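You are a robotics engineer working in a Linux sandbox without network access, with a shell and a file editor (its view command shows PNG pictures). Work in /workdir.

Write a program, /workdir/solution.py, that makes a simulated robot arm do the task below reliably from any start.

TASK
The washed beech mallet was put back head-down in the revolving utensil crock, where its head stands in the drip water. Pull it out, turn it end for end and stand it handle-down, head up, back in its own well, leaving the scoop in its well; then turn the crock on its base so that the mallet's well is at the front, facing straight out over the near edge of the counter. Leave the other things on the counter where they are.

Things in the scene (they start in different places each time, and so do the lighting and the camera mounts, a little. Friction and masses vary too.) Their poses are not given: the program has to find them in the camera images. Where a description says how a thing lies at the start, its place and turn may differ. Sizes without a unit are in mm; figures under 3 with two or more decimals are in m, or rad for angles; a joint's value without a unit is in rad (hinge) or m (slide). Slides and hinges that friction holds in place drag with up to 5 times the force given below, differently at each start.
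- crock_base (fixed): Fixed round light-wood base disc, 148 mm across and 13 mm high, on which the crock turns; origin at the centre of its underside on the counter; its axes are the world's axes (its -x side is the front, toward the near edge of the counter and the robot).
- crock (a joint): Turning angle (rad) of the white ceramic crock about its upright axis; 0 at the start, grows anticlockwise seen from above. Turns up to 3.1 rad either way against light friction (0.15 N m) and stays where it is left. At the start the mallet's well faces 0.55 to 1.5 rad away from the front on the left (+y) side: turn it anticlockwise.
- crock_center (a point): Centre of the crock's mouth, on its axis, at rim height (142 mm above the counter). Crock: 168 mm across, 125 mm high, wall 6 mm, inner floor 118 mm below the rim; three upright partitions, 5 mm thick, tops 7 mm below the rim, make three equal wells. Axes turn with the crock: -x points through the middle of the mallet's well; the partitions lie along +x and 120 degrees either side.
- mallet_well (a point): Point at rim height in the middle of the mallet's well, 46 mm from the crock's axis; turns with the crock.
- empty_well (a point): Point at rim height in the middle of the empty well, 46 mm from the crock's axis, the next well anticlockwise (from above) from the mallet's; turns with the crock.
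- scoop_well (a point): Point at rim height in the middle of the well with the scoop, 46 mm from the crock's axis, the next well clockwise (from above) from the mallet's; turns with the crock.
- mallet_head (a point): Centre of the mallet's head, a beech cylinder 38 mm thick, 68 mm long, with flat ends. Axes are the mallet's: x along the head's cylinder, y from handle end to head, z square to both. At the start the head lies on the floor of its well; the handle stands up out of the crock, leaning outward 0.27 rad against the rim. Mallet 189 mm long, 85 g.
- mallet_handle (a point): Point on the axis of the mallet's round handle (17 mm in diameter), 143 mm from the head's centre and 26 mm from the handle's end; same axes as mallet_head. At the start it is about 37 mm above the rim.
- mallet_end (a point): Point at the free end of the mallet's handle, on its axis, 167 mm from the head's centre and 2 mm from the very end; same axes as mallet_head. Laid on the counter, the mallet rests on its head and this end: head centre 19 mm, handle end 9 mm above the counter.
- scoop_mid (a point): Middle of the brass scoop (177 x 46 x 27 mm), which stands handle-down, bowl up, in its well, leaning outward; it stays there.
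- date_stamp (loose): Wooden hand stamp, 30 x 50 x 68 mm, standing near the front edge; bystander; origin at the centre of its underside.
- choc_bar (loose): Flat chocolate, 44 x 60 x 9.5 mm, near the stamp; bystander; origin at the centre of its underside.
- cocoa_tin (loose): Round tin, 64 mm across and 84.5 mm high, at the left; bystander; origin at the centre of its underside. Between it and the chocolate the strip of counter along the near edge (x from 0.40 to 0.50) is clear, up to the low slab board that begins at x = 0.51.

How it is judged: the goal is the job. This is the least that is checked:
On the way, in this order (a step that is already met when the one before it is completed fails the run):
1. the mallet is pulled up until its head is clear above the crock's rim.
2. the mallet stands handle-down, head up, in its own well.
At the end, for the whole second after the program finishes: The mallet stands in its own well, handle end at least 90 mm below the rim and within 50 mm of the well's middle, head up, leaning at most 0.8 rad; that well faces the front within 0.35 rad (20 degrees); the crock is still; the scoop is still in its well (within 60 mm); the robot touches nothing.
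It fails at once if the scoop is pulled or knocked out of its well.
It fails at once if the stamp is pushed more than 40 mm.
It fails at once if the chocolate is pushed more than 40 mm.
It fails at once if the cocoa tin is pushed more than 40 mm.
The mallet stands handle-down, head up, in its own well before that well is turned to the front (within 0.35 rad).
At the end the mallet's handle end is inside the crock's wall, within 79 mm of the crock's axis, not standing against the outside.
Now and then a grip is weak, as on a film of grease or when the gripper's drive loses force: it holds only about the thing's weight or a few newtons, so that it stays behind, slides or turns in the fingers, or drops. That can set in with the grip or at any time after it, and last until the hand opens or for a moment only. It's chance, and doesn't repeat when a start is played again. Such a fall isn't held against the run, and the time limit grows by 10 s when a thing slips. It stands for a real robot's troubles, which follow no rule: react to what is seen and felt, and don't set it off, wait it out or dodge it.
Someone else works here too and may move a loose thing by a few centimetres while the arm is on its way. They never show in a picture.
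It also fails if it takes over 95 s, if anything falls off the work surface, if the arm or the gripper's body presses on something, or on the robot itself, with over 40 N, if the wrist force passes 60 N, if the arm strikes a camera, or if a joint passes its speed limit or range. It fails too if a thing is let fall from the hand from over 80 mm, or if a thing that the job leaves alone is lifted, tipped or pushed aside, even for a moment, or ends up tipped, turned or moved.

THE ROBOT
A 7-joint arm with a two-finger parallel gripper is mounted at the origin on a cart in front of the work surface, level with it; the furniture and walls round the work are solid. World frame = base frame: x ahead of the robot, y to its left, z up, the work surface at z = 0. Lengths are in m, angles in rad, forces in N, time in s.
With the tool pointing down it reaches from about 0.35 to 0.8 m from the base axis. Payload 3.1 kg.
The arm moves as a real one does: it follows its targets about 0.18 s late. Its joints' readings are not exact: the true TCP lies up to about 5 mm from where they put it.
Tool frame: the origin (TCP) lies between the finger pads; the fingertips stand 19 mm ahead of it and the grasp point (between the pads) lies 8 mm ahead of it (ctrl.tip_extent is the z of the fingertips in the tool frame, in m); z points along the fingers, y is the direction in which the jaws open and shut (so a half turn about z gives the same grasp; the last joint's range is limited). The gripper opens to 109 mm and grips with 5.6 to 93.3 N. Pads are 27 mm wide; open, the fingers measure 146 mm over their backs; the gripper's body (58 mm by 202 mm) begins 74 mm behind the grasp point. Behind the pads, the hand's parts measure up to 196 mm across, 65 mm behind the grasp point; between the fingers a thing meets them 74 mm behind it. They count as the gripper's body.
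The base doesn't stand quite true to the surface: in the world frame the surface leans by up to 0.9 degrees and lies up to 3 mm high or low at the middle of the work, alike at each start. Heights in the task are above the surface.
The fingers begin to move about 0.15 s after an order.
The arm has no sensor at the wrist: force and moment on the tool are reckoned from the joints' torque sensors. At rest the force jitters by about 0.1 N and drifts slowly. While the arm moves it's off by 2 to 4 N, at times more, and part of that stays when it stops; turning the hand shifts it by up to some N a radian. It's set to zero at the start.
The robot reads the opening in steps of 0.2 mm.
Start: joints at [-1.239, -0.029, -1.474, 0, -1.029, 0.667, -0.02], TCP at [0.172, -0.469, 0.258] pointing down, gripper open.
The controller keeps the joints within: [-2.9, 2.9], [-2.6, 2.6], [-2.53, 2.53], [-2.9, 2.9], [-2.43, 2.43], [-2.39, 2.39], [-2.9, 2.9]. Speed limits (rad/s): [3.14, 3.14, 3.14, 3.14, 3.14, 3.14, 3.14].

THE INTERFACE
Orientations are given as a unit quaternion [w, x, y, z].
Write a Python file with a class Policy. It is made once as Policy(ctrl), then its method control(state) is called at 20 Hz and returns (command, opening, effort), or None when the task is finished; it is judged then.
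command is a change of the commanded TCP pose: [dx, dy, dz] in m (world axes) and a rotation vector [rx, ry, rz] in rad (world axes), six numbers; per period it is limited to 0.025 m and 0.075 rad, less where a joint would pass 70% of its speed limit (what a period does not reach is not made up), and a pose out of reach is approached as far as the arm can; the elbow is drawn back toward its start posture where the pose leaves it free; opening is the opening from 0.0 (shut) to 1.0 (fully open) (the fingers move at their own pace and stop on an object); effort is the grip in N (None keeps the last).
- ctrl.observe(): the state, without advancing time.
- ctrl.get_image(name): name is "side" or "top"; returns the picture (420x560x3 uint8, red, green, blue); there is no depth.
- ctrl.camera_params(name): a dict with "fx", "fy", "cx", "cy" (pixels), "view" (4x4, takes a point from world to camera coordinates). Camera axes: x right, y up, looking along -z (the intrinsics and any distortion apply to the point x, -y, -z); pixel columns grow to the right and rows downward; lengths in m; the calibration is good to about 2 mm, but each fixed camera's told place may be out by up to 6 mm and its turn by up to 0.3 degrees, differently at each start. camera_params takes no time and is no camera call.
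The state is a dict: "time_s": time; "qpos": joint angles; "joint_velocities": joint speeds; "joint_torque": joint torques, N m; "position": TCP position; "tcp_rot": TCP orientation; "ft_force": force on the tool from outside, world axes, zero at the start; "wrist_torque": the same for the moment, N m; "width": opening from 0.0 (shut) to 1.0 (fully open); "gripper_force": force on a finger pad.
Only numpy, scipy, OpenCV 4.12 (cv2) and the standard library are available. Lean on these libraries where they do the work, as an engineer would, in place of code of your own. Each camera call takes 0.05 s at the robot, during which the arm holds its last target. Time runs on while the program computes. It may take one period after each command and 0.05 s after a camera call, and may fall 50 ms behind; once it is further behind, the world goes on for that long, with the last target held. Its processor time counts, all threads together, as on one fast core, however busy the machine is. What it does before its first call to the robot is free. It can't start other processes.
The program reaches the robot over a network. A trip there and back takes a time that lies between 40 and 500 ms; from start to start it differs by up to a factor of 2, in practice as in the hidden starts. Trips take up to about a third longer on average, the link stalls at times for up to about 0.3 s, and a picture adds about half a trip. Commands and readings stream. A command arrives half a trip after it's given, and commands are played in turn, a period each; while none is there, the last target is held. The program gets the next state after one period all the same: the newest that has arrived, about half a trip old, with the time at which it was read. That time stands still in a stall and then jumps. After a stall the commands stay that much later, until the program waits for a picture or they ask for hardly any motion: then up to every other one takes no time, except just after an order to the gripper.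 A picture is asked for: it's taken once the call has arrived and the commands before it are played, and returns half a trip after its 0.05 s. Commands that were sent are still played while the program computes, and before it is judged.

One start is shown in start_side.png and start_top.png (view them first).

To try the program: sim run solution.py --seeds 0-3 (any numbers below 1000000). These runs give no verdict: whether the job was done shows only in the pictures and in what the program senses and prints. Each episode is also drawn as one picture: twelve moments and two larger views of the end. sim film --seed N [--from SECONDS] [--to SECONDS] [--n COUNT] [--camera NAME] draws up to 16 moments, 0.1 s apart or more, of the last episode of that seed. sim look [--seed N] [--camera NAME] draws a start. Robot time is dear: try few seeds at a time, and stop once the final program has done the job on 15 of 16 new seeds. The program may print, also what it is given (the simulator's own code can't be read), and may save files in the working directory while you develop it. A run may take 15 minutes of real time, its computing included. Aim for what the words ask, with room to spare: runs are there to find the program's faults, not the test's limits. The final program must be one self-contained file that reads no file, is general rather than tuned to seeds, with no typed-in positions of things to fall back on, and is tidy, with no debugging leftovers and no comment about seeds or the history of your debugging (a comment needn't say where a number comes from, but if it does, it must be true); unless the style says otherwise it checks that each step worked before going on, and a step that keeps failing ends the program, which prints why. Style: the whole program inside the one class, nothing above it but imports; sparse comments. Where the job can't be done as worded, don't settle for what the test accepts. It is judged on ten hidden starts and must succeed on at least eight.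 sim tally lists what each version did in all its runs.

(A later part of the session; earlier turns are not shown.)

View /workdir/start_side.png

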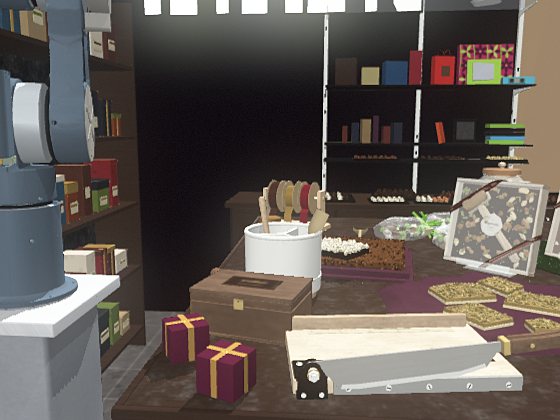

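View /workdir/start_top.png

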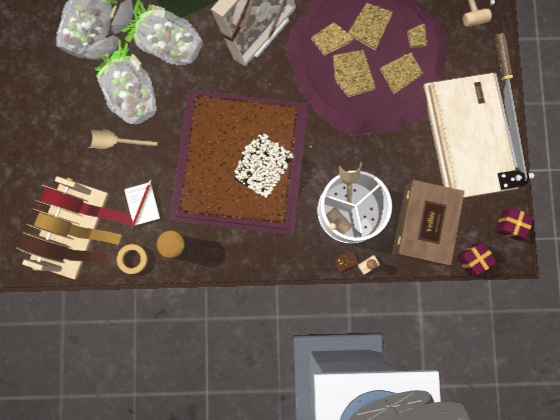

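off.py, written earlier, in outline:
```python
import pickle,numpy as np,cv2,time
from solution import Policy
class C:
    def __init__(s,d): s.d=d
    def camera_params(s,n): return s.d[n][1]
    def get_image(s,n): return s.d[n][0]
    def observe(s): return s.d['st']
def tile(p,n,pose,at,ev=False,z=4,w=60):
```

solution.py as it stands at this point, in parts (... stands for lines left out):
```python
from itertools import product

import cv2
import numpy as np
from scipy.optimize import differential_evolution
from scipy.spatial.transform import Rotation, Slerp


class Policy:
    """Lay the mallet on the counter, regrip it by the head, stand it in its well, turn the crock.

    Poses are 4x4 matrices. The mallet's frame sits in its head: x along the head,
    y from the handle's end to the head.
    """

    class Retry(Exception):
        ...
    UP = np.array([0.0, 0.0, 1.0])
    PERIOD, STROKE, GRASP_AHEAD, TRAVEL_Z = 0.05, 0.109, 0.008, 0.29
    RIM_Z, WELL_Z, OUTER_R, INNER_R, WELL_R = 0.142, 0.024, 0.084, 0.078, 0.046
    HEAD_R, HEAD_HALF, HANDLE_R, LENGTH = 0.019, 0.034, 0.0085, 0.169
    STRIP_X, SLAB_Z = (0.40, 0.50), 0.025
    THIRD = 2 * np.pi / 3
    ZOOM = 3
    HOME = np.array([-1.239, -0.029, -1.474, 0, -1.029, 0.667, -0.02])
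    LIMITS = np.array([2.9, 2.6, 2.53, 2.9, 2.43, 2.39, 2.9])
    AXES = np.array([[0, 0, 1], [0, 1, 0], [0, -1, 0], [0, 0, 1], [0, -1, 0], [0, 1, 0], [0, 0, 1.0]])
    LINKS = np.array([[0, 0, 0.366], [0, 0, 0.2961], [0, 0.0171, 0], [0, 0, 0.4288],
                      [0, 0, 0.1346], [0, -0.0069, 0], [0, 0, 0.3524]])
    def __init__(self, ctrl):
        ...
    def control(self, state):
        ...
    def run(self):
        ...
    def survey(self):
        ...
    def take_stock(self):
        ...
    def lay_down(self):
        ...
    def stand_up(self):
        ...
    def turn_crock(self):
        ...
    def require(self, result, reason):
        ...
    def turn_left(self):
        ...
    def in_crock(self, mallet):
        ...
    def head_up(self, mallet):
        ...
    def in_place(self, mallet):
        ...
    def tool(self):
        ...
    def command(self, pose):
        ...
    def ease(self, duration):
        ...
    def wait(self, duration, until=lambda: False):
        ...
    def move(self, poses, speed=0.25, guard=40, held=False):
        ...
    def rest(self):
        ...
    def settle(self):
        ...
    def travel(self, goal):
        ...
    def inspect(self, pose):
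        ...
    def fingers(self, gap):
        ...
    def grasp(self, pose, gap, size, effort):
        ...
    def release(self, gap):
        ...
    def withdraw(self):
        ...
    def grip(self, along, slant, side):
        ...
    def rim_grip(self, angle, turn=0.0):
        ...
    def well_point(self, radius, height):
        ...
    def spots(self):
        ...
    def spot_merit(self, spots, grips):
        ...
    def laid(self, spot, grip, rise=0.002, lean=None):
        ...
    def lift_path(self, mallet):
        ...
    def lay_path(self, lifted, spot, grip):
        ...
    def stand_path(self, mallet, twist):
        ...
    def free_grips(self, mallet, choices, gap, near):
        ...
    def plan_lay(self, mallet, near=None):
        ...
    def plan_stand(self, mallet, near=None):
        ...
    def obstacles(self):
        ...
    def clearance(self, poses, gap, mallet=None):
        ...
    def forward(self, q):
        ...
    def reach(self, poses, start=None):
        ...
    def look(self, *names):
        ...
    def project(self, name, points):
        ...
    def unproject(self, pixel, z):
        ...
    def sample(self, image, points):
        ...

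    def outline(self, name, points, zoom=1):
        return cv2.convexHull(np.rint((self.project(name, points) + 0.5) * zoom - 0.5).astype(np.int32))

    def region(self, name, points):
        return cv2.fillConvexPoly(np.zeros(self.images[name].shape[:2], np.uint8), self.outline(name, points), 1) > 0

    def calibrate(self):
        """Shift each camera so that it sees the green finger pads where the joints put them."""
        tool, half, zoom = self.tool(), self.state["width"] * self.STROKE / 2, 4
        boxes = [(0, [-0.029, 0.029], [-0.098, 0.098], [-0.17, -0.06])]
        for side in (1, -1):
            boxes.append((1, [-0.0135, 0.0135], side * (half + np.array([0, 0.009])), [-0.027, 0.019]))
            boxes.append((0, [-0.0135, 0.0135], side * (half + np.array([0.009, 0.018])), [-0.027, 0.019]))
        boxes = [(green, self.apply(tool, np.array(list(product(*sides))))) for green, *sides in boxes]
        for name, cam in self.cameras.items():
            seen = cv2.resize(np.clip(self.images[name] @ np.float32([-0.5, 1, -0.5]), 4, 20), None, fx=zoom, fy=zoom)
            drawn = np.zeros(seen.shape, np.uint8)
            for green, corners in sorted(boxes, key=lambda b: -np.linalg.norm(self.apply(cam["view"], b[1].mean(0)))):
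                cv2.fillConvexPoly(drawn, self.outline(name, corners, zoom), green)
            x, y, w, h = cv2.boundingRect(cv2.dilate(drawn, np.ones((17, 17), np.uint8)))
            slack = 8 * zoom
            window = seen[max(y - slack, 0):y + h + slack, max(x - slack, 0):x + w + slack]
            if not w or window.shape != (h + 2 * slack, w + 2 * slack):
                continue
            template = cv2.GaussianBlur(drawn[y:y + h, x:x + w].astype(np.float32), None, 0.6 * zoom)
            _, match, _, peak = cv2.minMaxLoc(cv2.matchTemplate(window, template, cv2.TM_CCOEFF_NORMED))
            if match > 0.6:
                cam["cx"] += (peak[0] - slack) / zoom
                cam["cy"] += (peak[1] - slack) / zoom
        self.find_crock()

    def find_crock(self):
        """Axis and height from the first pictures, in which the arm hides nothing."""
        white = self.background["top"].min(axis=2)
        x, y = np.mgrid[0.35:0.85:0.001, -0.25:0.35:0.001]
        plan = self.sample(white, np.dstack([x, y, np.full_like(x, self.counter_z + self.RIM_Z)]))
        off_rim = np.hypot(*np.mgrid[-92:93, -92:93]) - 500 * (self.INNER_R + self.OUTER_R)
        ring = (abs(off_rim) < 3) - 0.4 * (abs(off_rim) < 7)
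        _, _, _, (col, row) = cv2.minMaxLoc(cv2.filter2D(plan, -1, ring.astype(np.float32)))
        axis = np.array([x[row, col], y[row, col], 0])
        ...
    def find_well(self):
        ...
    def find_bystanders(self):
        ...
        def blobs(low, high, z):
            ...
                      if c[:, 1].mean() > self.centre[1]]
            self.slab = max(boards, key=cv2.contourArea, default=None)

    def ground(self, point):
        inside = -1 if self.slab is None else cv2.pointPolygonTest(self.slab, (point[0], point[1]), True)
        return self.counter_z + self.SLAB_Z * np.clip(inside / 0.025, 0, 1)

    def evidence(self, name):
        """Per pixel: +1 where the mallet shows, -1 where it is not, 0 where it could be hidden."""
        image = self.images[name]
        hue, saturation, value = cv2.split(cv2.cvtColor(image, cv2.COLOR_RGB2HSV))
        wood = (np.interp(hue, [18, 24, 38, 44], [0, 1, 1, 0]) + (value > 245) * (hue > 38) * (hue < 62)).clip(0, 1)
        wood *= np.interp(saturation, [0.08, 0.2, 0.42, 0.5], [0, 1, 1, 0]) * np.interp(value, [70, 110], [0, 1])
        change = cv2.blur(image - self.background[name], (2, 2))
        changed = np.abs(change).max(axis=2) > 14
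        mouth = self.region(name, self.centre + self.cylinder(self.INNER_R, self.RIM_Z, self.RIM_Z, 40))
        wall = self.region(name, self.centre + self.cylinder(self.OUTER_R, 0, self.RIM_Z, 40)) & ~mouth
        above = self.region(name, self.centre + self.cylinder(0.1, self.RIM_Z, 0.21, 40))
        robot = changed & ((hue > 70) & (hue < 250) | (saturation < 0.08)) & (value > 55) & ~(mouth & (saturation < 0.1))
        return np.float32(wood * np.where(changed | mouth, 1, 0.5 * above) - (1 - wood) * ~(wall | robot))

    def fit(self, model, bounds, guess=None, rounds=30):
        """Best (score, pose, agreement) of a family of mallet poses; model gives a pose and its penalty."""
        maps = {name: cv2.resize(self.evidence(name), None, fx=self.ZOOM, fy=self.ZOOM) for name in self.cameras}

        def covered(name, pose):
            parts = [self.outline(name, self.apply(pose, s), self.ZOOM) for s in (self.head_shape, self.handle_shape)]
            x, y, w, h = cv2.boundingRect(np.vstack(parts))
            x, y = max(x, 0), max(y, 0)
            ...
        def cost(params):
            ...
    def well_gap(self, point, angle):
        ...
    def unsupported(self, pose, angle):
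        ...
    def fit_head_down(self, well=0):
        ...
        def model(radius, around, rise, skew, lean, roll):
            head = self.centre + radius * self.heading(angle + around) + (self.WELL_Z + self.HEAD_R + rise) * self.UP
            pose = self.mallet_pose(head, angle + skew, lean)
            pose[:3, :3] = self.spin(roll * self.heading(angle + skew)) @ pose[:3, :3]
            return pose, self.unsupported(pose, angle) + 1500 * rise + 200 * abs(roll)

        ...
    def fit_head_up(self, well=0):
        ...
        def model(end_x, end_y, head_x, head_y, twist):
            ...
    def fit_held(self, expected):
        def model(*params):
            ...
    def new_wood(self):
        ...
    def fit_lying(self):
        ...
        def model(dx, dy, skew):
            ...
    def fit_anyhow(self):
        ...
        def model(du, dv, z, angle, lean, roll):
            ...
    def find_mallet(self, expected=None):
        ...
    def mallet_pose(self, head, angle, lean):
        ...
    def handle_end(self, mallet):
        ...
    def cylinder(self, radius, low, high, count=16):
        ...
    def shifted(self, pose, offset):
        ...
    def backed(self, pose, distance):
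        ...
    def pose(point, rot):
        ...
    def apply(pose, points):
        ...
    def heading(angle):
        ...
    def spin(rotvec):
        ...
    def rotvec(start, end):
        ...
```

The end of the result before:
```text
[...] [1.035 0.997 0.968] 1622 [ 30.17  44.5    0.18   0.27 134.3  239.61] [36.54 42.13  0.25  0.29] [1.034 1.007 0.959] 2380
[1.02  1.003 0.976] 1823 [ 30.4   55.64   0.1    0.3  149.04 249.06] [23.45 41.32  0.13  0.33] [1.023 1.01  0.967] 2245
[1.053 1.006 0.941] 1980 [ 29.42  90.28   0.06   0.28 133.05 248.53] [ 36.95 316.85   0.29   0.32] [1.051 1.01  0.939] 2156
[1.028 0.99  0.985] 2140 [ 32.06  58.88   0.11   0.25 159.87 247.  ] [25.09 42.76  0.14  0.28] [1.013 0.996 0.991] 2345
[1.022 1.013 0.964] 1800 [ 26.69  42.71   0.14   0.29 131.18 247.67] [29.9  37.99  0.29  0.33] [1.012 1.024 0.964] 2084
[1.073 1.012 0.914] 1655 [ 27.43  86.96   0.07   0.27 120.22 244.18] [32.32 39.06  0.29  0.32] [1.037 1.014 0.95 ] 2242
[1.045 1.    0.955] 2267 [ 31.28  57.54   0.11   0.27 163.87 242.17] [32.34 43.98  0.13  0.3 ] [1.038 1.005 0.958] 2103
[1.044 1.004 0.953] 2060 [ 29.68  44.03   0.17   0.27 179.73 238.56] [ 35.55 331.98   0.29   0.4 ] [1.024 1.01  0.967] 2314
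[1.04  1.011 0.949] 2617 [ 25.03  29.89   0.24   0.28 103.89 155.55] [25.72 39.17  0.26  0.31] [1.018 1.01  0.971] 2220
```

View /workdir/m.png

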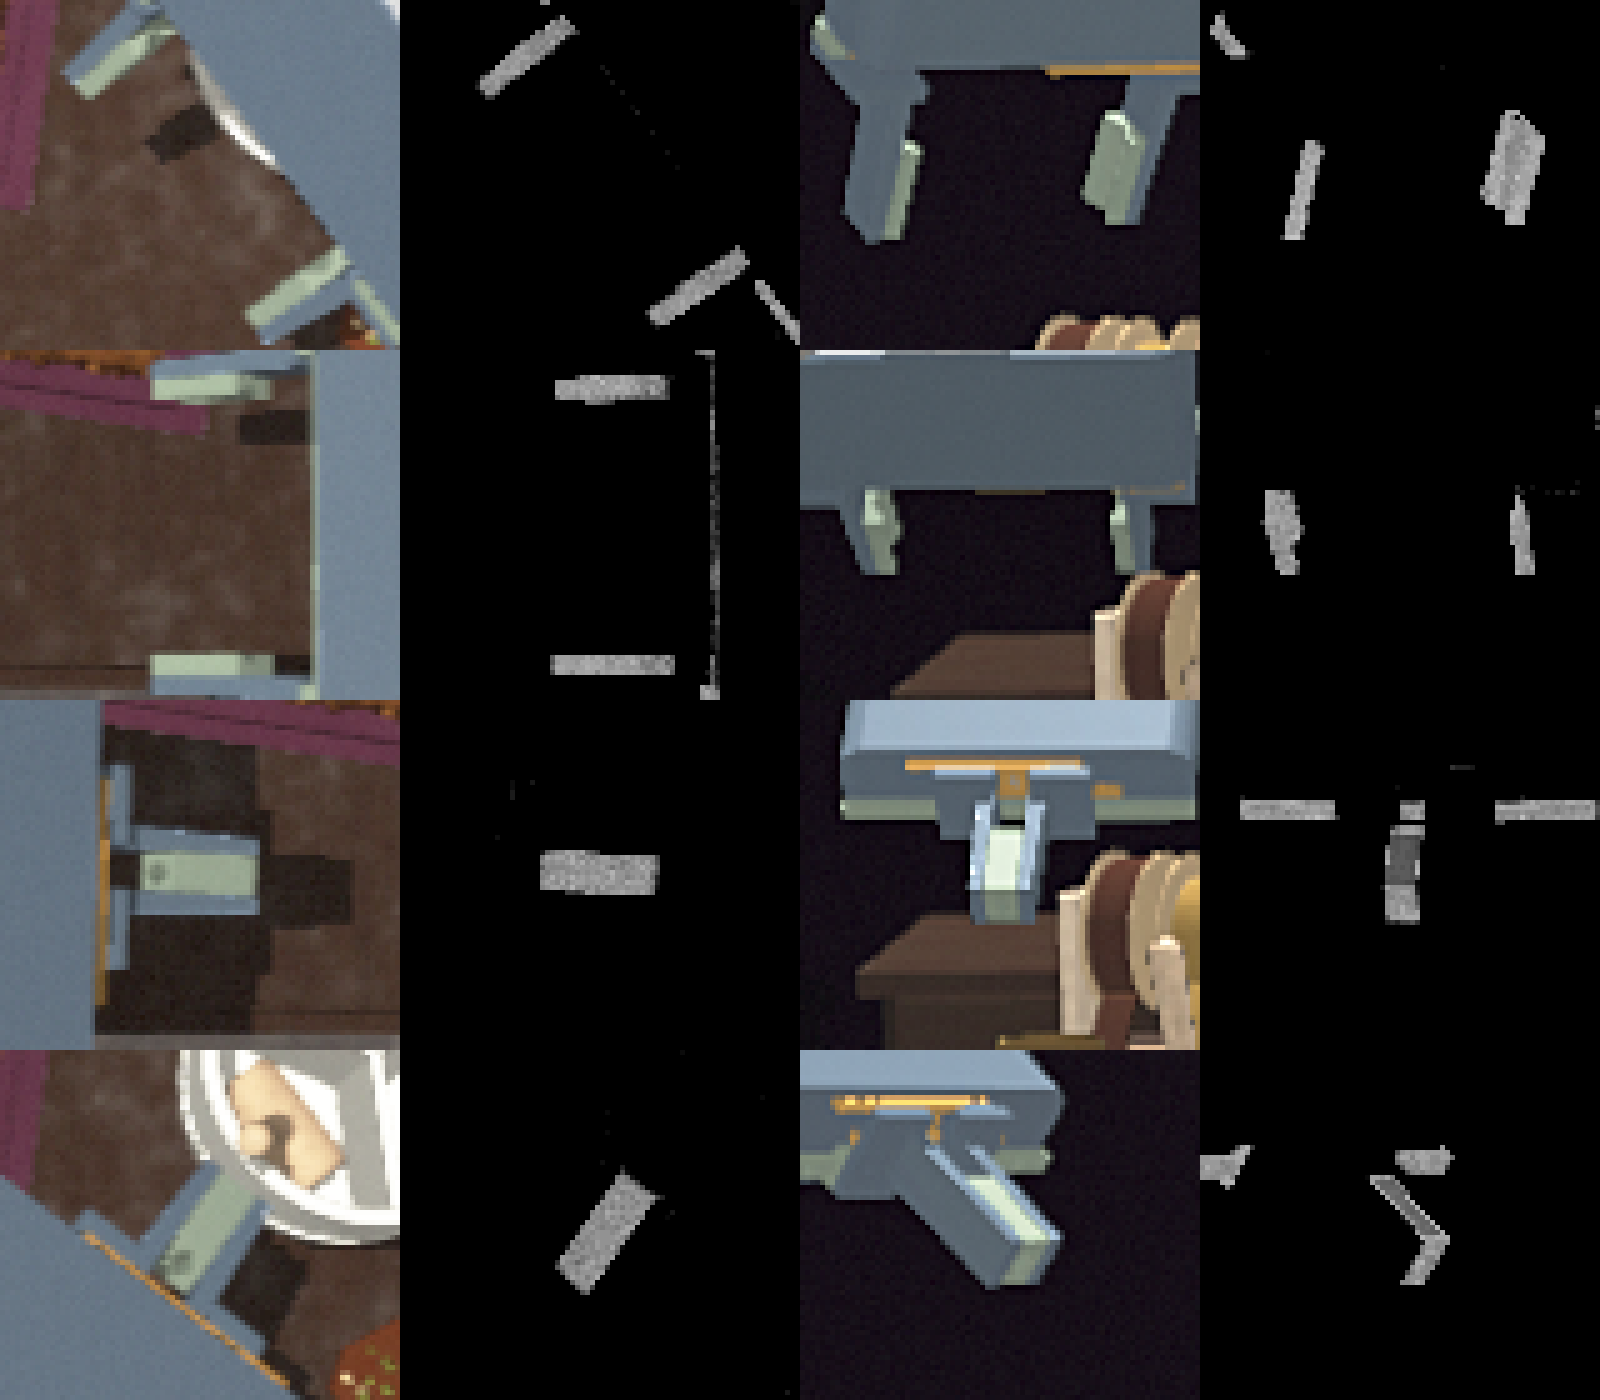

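```bash
cd /workdir; cat > ed.py <<'E'
def rep(*pairs):
    s=open('solution.py').read()
    for a,b in pairs:
        assert s.count(a)==1,(s.count(a),a)
        s=s.replace(a,b)
    open('solution.py','w').write(s)
def meth(name,text):
    import re
    s=open('solution.py').read()
    i=s.index('    def %s('%name); j=i+re.search(r'\n\n    (def |# -|@)',s[i:]).start()
    open('solution.py','w').write(s[:i]+text.strip('\n')+s[j:])
E
python3 - <<'E'
from ed import *
meth('calibrate','''
    def calibrate(self):
        """Shift each camera so that it sees the green finger pads where the joints put them."""
        tool, half, zoom = self.tool(), self.state["width"] * self.STROKE / 2, 4
        body, pad, back = 1, 2, 3
        boxes = [(body, [-0.025, 0.025], [-0.098, 0.098], [-0.17, -0.066])]
        for side in (1, -1):
            boxes.append((pad, [-0.0135, 0.0135], side * (half + np.array([0, 0.009])), [-0.025, 0.019]))
            boxes.append((back, [-0.0135, 0.0135], side * (half + np.array([0.009, 0.018])), [-0.025, 0.019]))
        boxes = [(part, self.apply(tool, np.array(list(product(*sides))))) for part, *sides in boxes]
        for name, cam in self.cameras.items():
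            red, green, blue = cv2.split(self.images[name])
            seen = cv2.resize(np.clip((green - np.maximum(red, blue)) / (green + 20), 0.01, 0.05), None, fx=zoom, fy=zoom)
            drawn = np.zeros(seen.shape, np.uint8)
            for part, corners in sorted(boxes, key=lambda b: -np.linalg.norm(self.apply(cam["view"], b[1].mean(0)))):
                cv2.fillConvexPoly(drawn, self.outline(name, corners, zoom), part)
            x, y, w, h = cv2.boundingRect(cv2.dilate(np.uint8(drawn == pad), np.ones((21, 21), np.uint8)))
            drawn, slack = drawn[y:y + h, x:x + w], 8 * zoom
            window = seen[max(y - slack, 0):y + h + slack, max(x - slack, 0):x + w + slack]
            if np.sum(drawn == pad) < 60 * zoom ** 2 or window.shape != (h + 2 * slack, w + 2 * slack):
                continue
            template = cv2.GaussianBlur(np.float32(drawn == pad), None, 0.6 * zoom)
            matches = cv2.matchTemplate(window, template, cv2.TM_CCOEFF_NORMED, mask=np.uint8(drawn != body))
            _, match, _, peak = cv2.minMaxLoc(np.where(abs(matches) <= 1, matches, 0))
            if match > 0.7:
                cam["cx"] += (peak[0] - slack) / zoom
                cam["cy"] += (peak[1] - slack) / zoom
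        self.find_crock()
''')
meth('evidence','''
    def evidence(self, name):
        """Per pixel: +1 where the mallet shows, -1 where it is not, 0 where it could be hidden."""
        mouth = self.region(name, self.centre + self.cylinder(self.INNER_R, self.RIM_Z, self.RIM_Z, 40))
        wall = self.region(name, self.centre + self.cylinder(self.OUTER_R, 0, self.RIM_Z, 40)) & ~mouth
        above = self.region(name, self.centre + self.cylinder(0.1, self.RIM_Z, 0.21, 40))
        hue, saturation, value = cv2.split(cv2.cvtColor(self.images[name], cv2.COLOR_RGB2HSV))
        glare = value > 248
        # The white crock shows how much colour comes from the light alone.
        colour = saturation - np.median(saturation[(mouth | wall) & ~glare]) * np.where(glare, 0.5, 1)
        wood = np.where(glare, (hue > 20) & (hue < 62), np.interp(hue, [18, 24, 39, 45], [0, 1, 1, 0]))
        wood *= np.interp(colour, [0.05, 0.14, 0.35, 0.43], [0, 1, 1, 0]) * np.interp(value, [70, 110], [0, 1])
        changed = np.abs(cv2.blur(self.images[name] - self.background[name], (3, 3))).max(axis=2) > 14
        robot = changed & ((hue > 70) & (hue < 250) | (colour < 0.05) & ~mouth) & (value > 55)
        robot &= ~(mouth & (saturation < 0.08))
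        return np.float32(wood * np.where(changed | mouth, 1, 0.5 * above) - (1 - wood) * ~(wall | robot))
''')
rep(("1500 * rise + 200 * abs(roll)","3000 * rise + 400 * abs(roll)"))
E
python3 off.py | tail -9 | cut -c1-90
cat > mkdbg.py <<'E'
import sys
s=open('solution.py').read().replace('class Policy:','class Base:')
s=s.replace('            if match > 0.7:','            print("   cal",name,round(match,2),(peak[0]-slack)/zoom,(peak[1]-slack)/zoom)\n            if match > 0.7:')
s+='''
import pickle,copy,traceback
np.set_printoptions(precision=3,suppress=True,linewidth=170)
class Policy(Base):
    def __init__(s,c):
        s.snaps=[];s.log=[];super().__init__(c)
    def P(s,*a): print('%.1f'%s.state['time_s'],*a)
    def control(s,st):
        try: r=super().control(st)
        except Exception: print(traceback.format_exc()); r=None
        s.log.append((st,s.target,s.opening))
        if r is None or st['time_s']>93 and len(s.log)%40==0:
            k=int(s.background['top'].sum())%100000; print('log',k); pickle.dump((s.snaps,s.log),open('data/r%d.pkl'%k,'wb'))
        return r
    def snap(s,pose,tag):
        s.snaps.append(dict(tag=tag,pose=pose,images={k:v.astype('u1') for k,v in s.images.items()},**copy.deepcopy({k:getattr(s,k) for k in('cameras','state','centre','counter_z','well_angle','bystanders','slab','mallet')})))
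    def fit(s,model,*a,**k):
        f=super().fit(model,*a,**k); s.P('  ',model.__qualname__.split('.')[1],round(f[0]),round(float(f[2]),2),f[1][:3,3],f[1][:3,1]); return f
    def find_mallet(s,*a):
        s.snap(None,'find'); m=s.snaps[-1]['pose']=super().find_mallet(*a)
        s.P('found; crock',s.centre,round(s.turn_left(),2),'end',s.spin(-s.well_angle*s.UP)@(s.handle_end(m)-s.centre)); return m
    def fit_held(s,e):
        f=super().fit_held(e); s.snap(f[1] if f else e,'held')
        if f: d=np.linalg.inv(e)@f[1]; s.P('held',d[:3,3],s.rotvec(np.eye(4),d))
        return f
    def grasp(s,*a):
        yield from super().grasp(*a); s.P('grasped',round(s.state['width']*109,1),round(s.state['gripper_force']),s.state['ft_force'].round(1),s.state['qpos'].round(2))
    def release(s,*a):
        s.P('release',round(s.state['width']*109,1),s.state['ft_force'].round(1),s.state['qpos'].round(2)); yield from super().release(*a)
'''
if len(sys.argv)>1: s+=open(sys.argv[1]).read()
open('dbg.py','w').write(s)
E
cat > show.py <<'E'
from off import *
import sys
def load(k,i):
    S,L=pickle.load(open(f'data/r{k}.pkl','rb')); d=S[i]
    p=Policy(C(pickle.load(open('data/a0.pkl','rb')))); p.__dict__.update({k:v for k,v in d.items() if k!='pose'})
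    p.images={k:v.astype('f4') for k,v in d['images'].items()}; p.background={k:v.astype('f4') for k,v in S[0]['images'].items()}
    return p,d['pose']
if __name__=='__main__':
    T=[]
    for k in sys.argv[1:]:
        k,*idx=k.split(':')
        for i in map(int,idx) if idx else range(1,len(pickle.load(open(f'data/r{k}.pkl','rb'))[0])):
            p,m=load(k,i); at=p.centre+[0,0,.1] if m is None else m[:3,3]-.05*m[:3,1]
            T+=[tile(p,n,m,at,e,3,60) for n in('top','side') for e in(0,1)]
    mont(T)
E
python3 mkdbg.py; sim run dbg.py --seeds 0
```

```text
[('top', 0.25, -1.25), ('side', -0.25, 0.25)] [0.602 0.04  0.004] [-0.07   0.294 -1.132  0
[('top', 0.0, -1.0), ('side', -0.25, 0.25)] [0.603 0.039 0.005] [-0.07   0.293 -1.132  0.4
[('top', -0.25, -0.75), ('side', -0.25, 0.0)] [0.603 0.039 0.004] [-0.353 -0.042 -1.82   0
[('top', 0.0, -1.0), ('side', -0.25, 0.0)] [0.603 0.039 0.004] [-0.353 -0.042 -1.82   0.82
[('top', 0.0, 0.0), ('side', -0.5, 0.25)] [0.605 0.039 0.005] [ 0.572  0.097 -1.363 -0.008
[('top', 0.0, 0.0), ('side', -0.25, 0.5)] [0.605 0.039 0.005] [ 0.572  0.096 -1.363 -0.008
[('top', 0.0, -1.25), ('side', -0.25, 0.25)] [0.602 0.039 0.005] [ 0.998  1.005 -0.624 -0.
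[('top', 0.5, -0.5), ('side', -0.75, 1.25)] [0.604 0.04  0.007] [ 1.029 -0.28  -1.944 -0.9
[('top', 0.0, 0.0), ('side', 0.0, 0.0)] [0.605 0.039 0.004] [-0.021 -0.044 -1.355 -0.003 -
seed 0: ran (62.68 s, 3.64 s of it while the program computed)
  peaks (forces smoothed over 0.04 s; joint_speed as a share of its limit): {'wrist_N': 9.21, 'joint_speed': 0.51}
  printed:
    0.0    fit_head_down 380 0.86 [0.579 0.072 0.047] [ 0.19  -0.204 -0.961]
    0.0 found; crock [0.606 0.038 0.004] 0.92 end [0.09  0.005 0.205]
       cal top 0.98 0.5 -1.0
       cal side 0.93 0.0 0.25
    4.8    fit_head_down 435 0.84 [0.577 0.073 0.047] [ 0.168 -0.214 -0.962]
    4.8 found; crock [0.603 0.04  0.004] 0.92 end [0.088 0.001 0.206]
    8.8 grasped 16.9 3 [-1.8 -0.9  6.5] [-0.26  0.87 -0.85  0.61 -0.77  1.36  0.79]
    9.7 s: lay_down failed: the mallet slipped from the fingers
    9.7 release 6.8 [-2.1 -2.6  5.5] [-0.26  0.82 -0.82  0.64 -0.81  1.38  0.84]
    13.9    fit_head_down 384 0.83 [0.575 0.074 0.047] [ 0.165 -0.194 -0.967]
    13.9    fit_head_down -347 0.19 [ 0.564 -0.002  0.047] [ 0.046 -0.249 -0.967]
    13.9    fit_head_up 230 0.77 [0.552 0.106 0.186] [-0.312  0.156  0.937]
    13.9    fit_head_up -108 -0.38 [ 0.643 -0.034  0.196] [ 0.055 -0.071  0.996]
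    13.9    fit_lying 210 0.36 [0.576 0.076 0.023] [-0.893  0.445  0.062]
    13.9    fit_anyhow 336 0.83 [0.575 0.076 0.054] [ 0.174 -0.217 -0.961]
    13.9 found; crock [0.603 0.04  0.004] 0.92 end [0.087 0.004 0.206]
       cal top 0.98 0.0 0.0
       cal side 0.95 -0.25 -0.25
    18.4    fit_head_down 530 0.82 [0.575 0.074 0.047] [ 0.161 -0.208 -0.965]
    18.4 found; crock [0.603 0.04  0.004] 0.92 end [0.088 0.003 0.206]
    22.4 grasped 16.3 35 [-1.8 -0.4  5.4] [-0.26  0.88 -0.83  0.61 -0.77  1.37  0.79]
    27.3 release 16.3 [ 1.8 -1.5 -5.3] [ 0.84  0.5  -1.36 -0.2  -0.78  0.69  2.35]
       cal top 0.96 0.0 0.25
       cal side 0.46 -0.75 -0.25
    33.9    fit_lying 955 0.92 [0.44  0.223 0.023] [ 0.084 -0.995  0.062]
    33.9 found; crock [0.604 0.04  0.004] 0.92 end [ 0.388 -0.069  0.009]
    37.4 grasped 67.6 25 [ -6.7 -15.5  -2.6] [ 0.06  0.09 -1.91  0.44 -0.87  0.32 -1.77]
       cal top 0.91 -1.0 -0.5
       cal side 0.44 0.5 1.25
    41.8    fit_held 1393 0.85 [0.576 0.069 0.344] [0.001 0.05  0.999]
    41.8 held [ 0.     0.    -0.006] [ 0.046 -0.    -0.019]
    45.2 release 67.6 [-9.2 -9.8  5.3] [ 0.64  1.2  -0.59 -0.84 -0.62  1.69 -0.62]
    49.7    fit_head_up 925 0.87 [0.551 0.107 0.188] [-0.219  0.244  0.945]
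    49.7 found; crock [0.602 0.038 0.004] 0.92 end [ 0.03  -0.005  0.024]
    54.2 grasped 4.4 20 [-5.6  3.9 -2. ] [-0.08  0.23 -1.45  0.   -0.86  0.6   0.32]
    56.9 release 4.6 [-15.3  -7.5   8.3] [-0.07  0.44 -1.21 -0.   -0.79  0.7  -0.55]
    60.7    fit_head_up 953 0.87 [0.521 0.037 0.189] [-0.164 -0.263  0.951]
    60.7 found; crock [0.602 0.038 0.004] 0.03 end [ 0.055 -0.042  0.024]
    Done: mallet head up, its well +0.03 rad from the front.
    log 72728
seed 0 drawn, picture: /workdir/pics/film_14_0.png
1 run
```

```bash
cd /workdir; python3 show.py 72728:1:4:5:6:7; python3 -c "
import pickle,numpy as np
np.set_printoptions(precision=3,suppress=True,linewidth=170)
S,L=pickle.load(open('data/r72728.pkl','rb'))
for st,t,o in L[::3]:
    if 7.8<st['time_s']<10 or 53.5<st['time_s']<58 or 44<st['time_s']<46.5: print(st['time_s'],st['position'],t[:3,3],round(st['width']*109,1),round(st['gripper_force'],1),st['ft_force'].round(1))
"
```

View /workdir/pics/film_14_0.png

View /workdir/m.png

```text
7.925 [0.557 0.098 0.185] [0.557 0.098 0.185] 60.0 0.0 [-0.4 -0.8  5. ]
8.075 [0.557 0.098 0.185] [0.557 0.098 0.185] 60.0 0.0 [-0.3 -0.5  5.9]
8.225 [0.557 0.098 0.185] [0.557 0.098 0.185] 55.6 0.0 [-1.6 -1.2  6.4]
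8.375 [0.557 0.098 0.185] [0.557 0.098 0.185] 28.3 0.0 [-2.1 -1.9  6.6]
8.525 [0.557 0.098 0.185] [0.557 0.098 0.185] 16.3 35.0 [-1.7 -1.1  6.8]
8.675 [0.557 0.098 0.185] [0.557 0.098 0.185] 16.7 8.2 [-1.9 -1.   6.7]
8.825 [0.557 0.098 0.185] [0.557 0.098 0.185] 16.9 2.8 [-1.8 -0.9  6.5]
8.975 [0.557 0.098 0.185] [0.556 0.099 0.192] 16.9 2.8 [-1.8 -1.3  6.6]
9.125 [0.557 0.098 0.185] [0.555 0.101 0.204] 16.9 2.8 [-1.9 -1.4  6.2]
9.275 [0.556 0.099 0.189] [0.555 0.101 0.222] 16.9 2.8 [-2.1 -0.8  5.7]
9.425 [0.556 0.1   0.202] [0.555 0.101 0.242] 16.9 2.8 [-3.9 -2.1  4.4]
9.575 [0.555 0.101 0.219] [0.555 0.101 0.263] 16.7 2.8 [-3.4 -0.6  5.6]
9.725 [0.555 0.101 0.239] [0.555 0.101 0.27 ] 2.3 0.0 [-0.7 -2.2  5.5]
9.875 [0.555 0.101 0.26 ] [0.555 0.101 0.27 ] 0.4 0.0 [-2.3 -2.4  6.5]
44.1167 [0.576 0.104 0.231] [0.572 0.11  0.212] 67.6 25.0 [ -8.7 -10.2   6.1]
44.2667 [0.574 0.107 0.22 ] [0.571 0.11  0.209] 67.6 25.0 [ -9.3 -10.3   5.1]
44.4167 [0.572 0.109 0.212] [0.571 0.111 0.208] 67.6 25.0 [-9.1 -8.5  5.3]
44.5667 [0.571 0.11  0.209] [0.569 0.113 0.205] 67.6 25.0 [-9.8 -9.5  6. ]
44.7167 [0.571 0.111 0.208] [0.567 0.116 0.2  ] 67.6 25.0 [-8.9 -9.4  5.8]
44.8667 [0.569 0.113 0.205] [0.565 0.118 0.196] 67.6 25.0 [ -8.5 -11.1   5.6]
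45.0167 [0.567 0.115 0.201] [0.564 0.12  0.193] 67.6 25.0 [-9.  -9.8  6.3]
45.1667 [0.566 0.118 0.196] [0.563 0.121 0.192] 67.6 25.0 [ -9.  -10.5   5.4]
45.3167 [0.564 0.12  0.193] [0.563 0.121 0.192] 67.6 25.0 [-9.5 -7.6  5.5]
45.4667 [0.564 0.121 0.192] [0.563 0.121 0.192] 67.6 25.0 [ -9.7 -10.3   4.6]
45.6167 [0.564 0.121 0.192] [0.563 0.121 0.192] 67.6 25.0 [ -9.6 -10.    4.8]
45.7667 [0.563 0.121 0.192] [0.563 0.121 0.192] 67.6 25.0 [-10.   -9.4   5.1]
45.9167 [0.563 0.121 0.192] [0.563 0.121 0.192] 72.0 0.3 [-9.5 -8.   5.9]
46.0667 [0.563 0.121 0.192] [0.563 0.121 0.192] 99.3 0.0 [-9.5 -8.6  5.3]
46.2167 [0.563 0.121 0.192] [0.563 0.121 0.192] 108.6 0.0 [-9.6 -9.1  5.7]
46.3667 [0.563 0.121 0.192] [0.564 0.124 0.193] 109.0 0.0 [-9.6 -8.9  5.5]
53.5167 [ 0.571 -0.037  0.145] [ 0.57  -0.037  0.145] 39.9 0.0 [-6.9 -0.7  0.9]
53.6667 [ 0.57  -0.036  0.144] [ 0.57  -0.037  0.145] 28.9 0.0 [-7.5 -1.7 -1.3]
53.8167 [ 0.571 -0.034  0.145] [ 0.57  -0.037  0.145] 4.4 20.0 [-5.9  4.2 -3.8]
53.9667 [ 0.571 -0.034  0.144] [ 0.57  -0.037  0.145] 4.4 20.0 [-5.8  4.3 -2.4]
54.1167 [ 0.571 -0.034  0.144] [ 0.57  -0.037  0.145] 4.4 20.0 [-5.5  4.3 -1.9]
54.2667 [ 0.571 -0.034  0.144] [ 0.571 -0.037  0.145] 4.4 20.0 [-5.7  3.9 -1.7]
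54.4167 [ 0.571 -0.034  0.144] [ 0.573 -0.038  0.145] 4.4 20.0 [-5.7  4.6 -1.6]
54.5667 [ 0.571 -0.034  0.144] [ 0.576 -0.039  0.145] 4.4 20.0 [-6.6  4.5 -1.9]
54.7167 [ 0.572 -0.034  0.145] [ 0.579 -0.04   0.145] 4.4 20.0 [-8.4  3.9 -0.4]
54.8667 [ 0.574 -0.035  0.145] [ 0.584 -0.041  0.145] 4.6 20.1 [-9.   5.2 -0.3]
55.0167 [ 0.577 -0.037  0.145] [ 0.589 -0.042  0.145] 4.4 20.0 [-8.7  4.3 -1.6]
55.1667 [ 0.581 -0.038  0.145] [ 0.595 -0.043  0.145] 4.4 20.1 [-9.1  4.1 -1.4]
55.3167 [ 0.586 -0.039  0.145] [ 0.601 -0.043  0.145] 4.4 20.1 [-9.8  3.6  1.4]
55.4667 [ 0.591 -0.041  0.145] [ 0.607 -0.043  0.145] 4.6 20.1 [-10.5   0.5   2.2]
55.6167 [ 0.597 -0.041  0.145] [ 0.613 -0.042  0.145] 4.6 20.1 [-11.8  -0.8   4.2]
55.7667 [ 0.603 -0.042  0.145] [ 0.619 -0.041  0.145] 4.6 20.1 [-12.1   0.7   3.3]
55.9167 [ 0.608 -0.042  0.145] [ 0.625 -0.04   0.145] 4.6 20.1 [-13.5   1.5   3.9]
56.0667 [ 0.614 -0.041  0.145] [ 0.63  -0.038  0.145] 4.6 20.1 [-14.   -0.9   6.2]
56.2167 [ 0.62  -0.04   0.145] [ 0.634 -0.036  0.145] 4.6 20.1 [-13.8  -3.1   5.2]
56.3667 [ 0.626 -0.039  0.145] [ 0.638 -0.035  0.145] 4.6 20.1 [-13.2  -4.4   7.3]
56.5167 [ 0.63  -0.038  0.145] [ 0.64  -0.033  0.145] 4.6 20.1 [-12.4  -4.2   8.8]
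56.6667 [ 0.634 -0.036  0.145] [ 0.642 -0.032  0.145] 4.6 20.1 [-14.5  -4.9   7.9]
56.8167 [ 0.637 -0.035  0.145] [ 0.642 -0.032  0.145] 4.6 20.1 [-15.   -7.3   8.9]
56.9667 [ 0.64  -0.034  0.145] [ 0.642 -0.032  0.145] 4.6 20.1 [-14.8  -6.7   7.4]
57.1167 [ 0.641 -0.033  0.145] [ 0.642 -0.032  0.145] 4.6 20.0 [-14.5  -6.9   8.5]
57.2667 [ 0.641 -0.033  0.145] [ 0.642 -0.032  0.145] 4.6 20.0 [-14.4  -7.3   8.3]
57.4167 [ 0.641 -0.033  0.145] [ 0.642 -0.032  0.145] 4.6 20.1 [-14.4  -6.9   8.3]
57.5667 [ 0.642 -0.033  0.144] [ 0.642 -0.032  0.145] 7.8 0.0 [-9.9 -9.2 -0.9]
57.7167 [ 0.642 -0.033  0.144] [ 0.642 -0.032  0.145] 33.8 0.0 [-10.4  -8.2  -0.6]
57.8667 [ 0.642 -0.033  0.144] [ 0.642 -0.032  0.145] 39.7 0.0 [-11.2  -8.1  -1.3]
```

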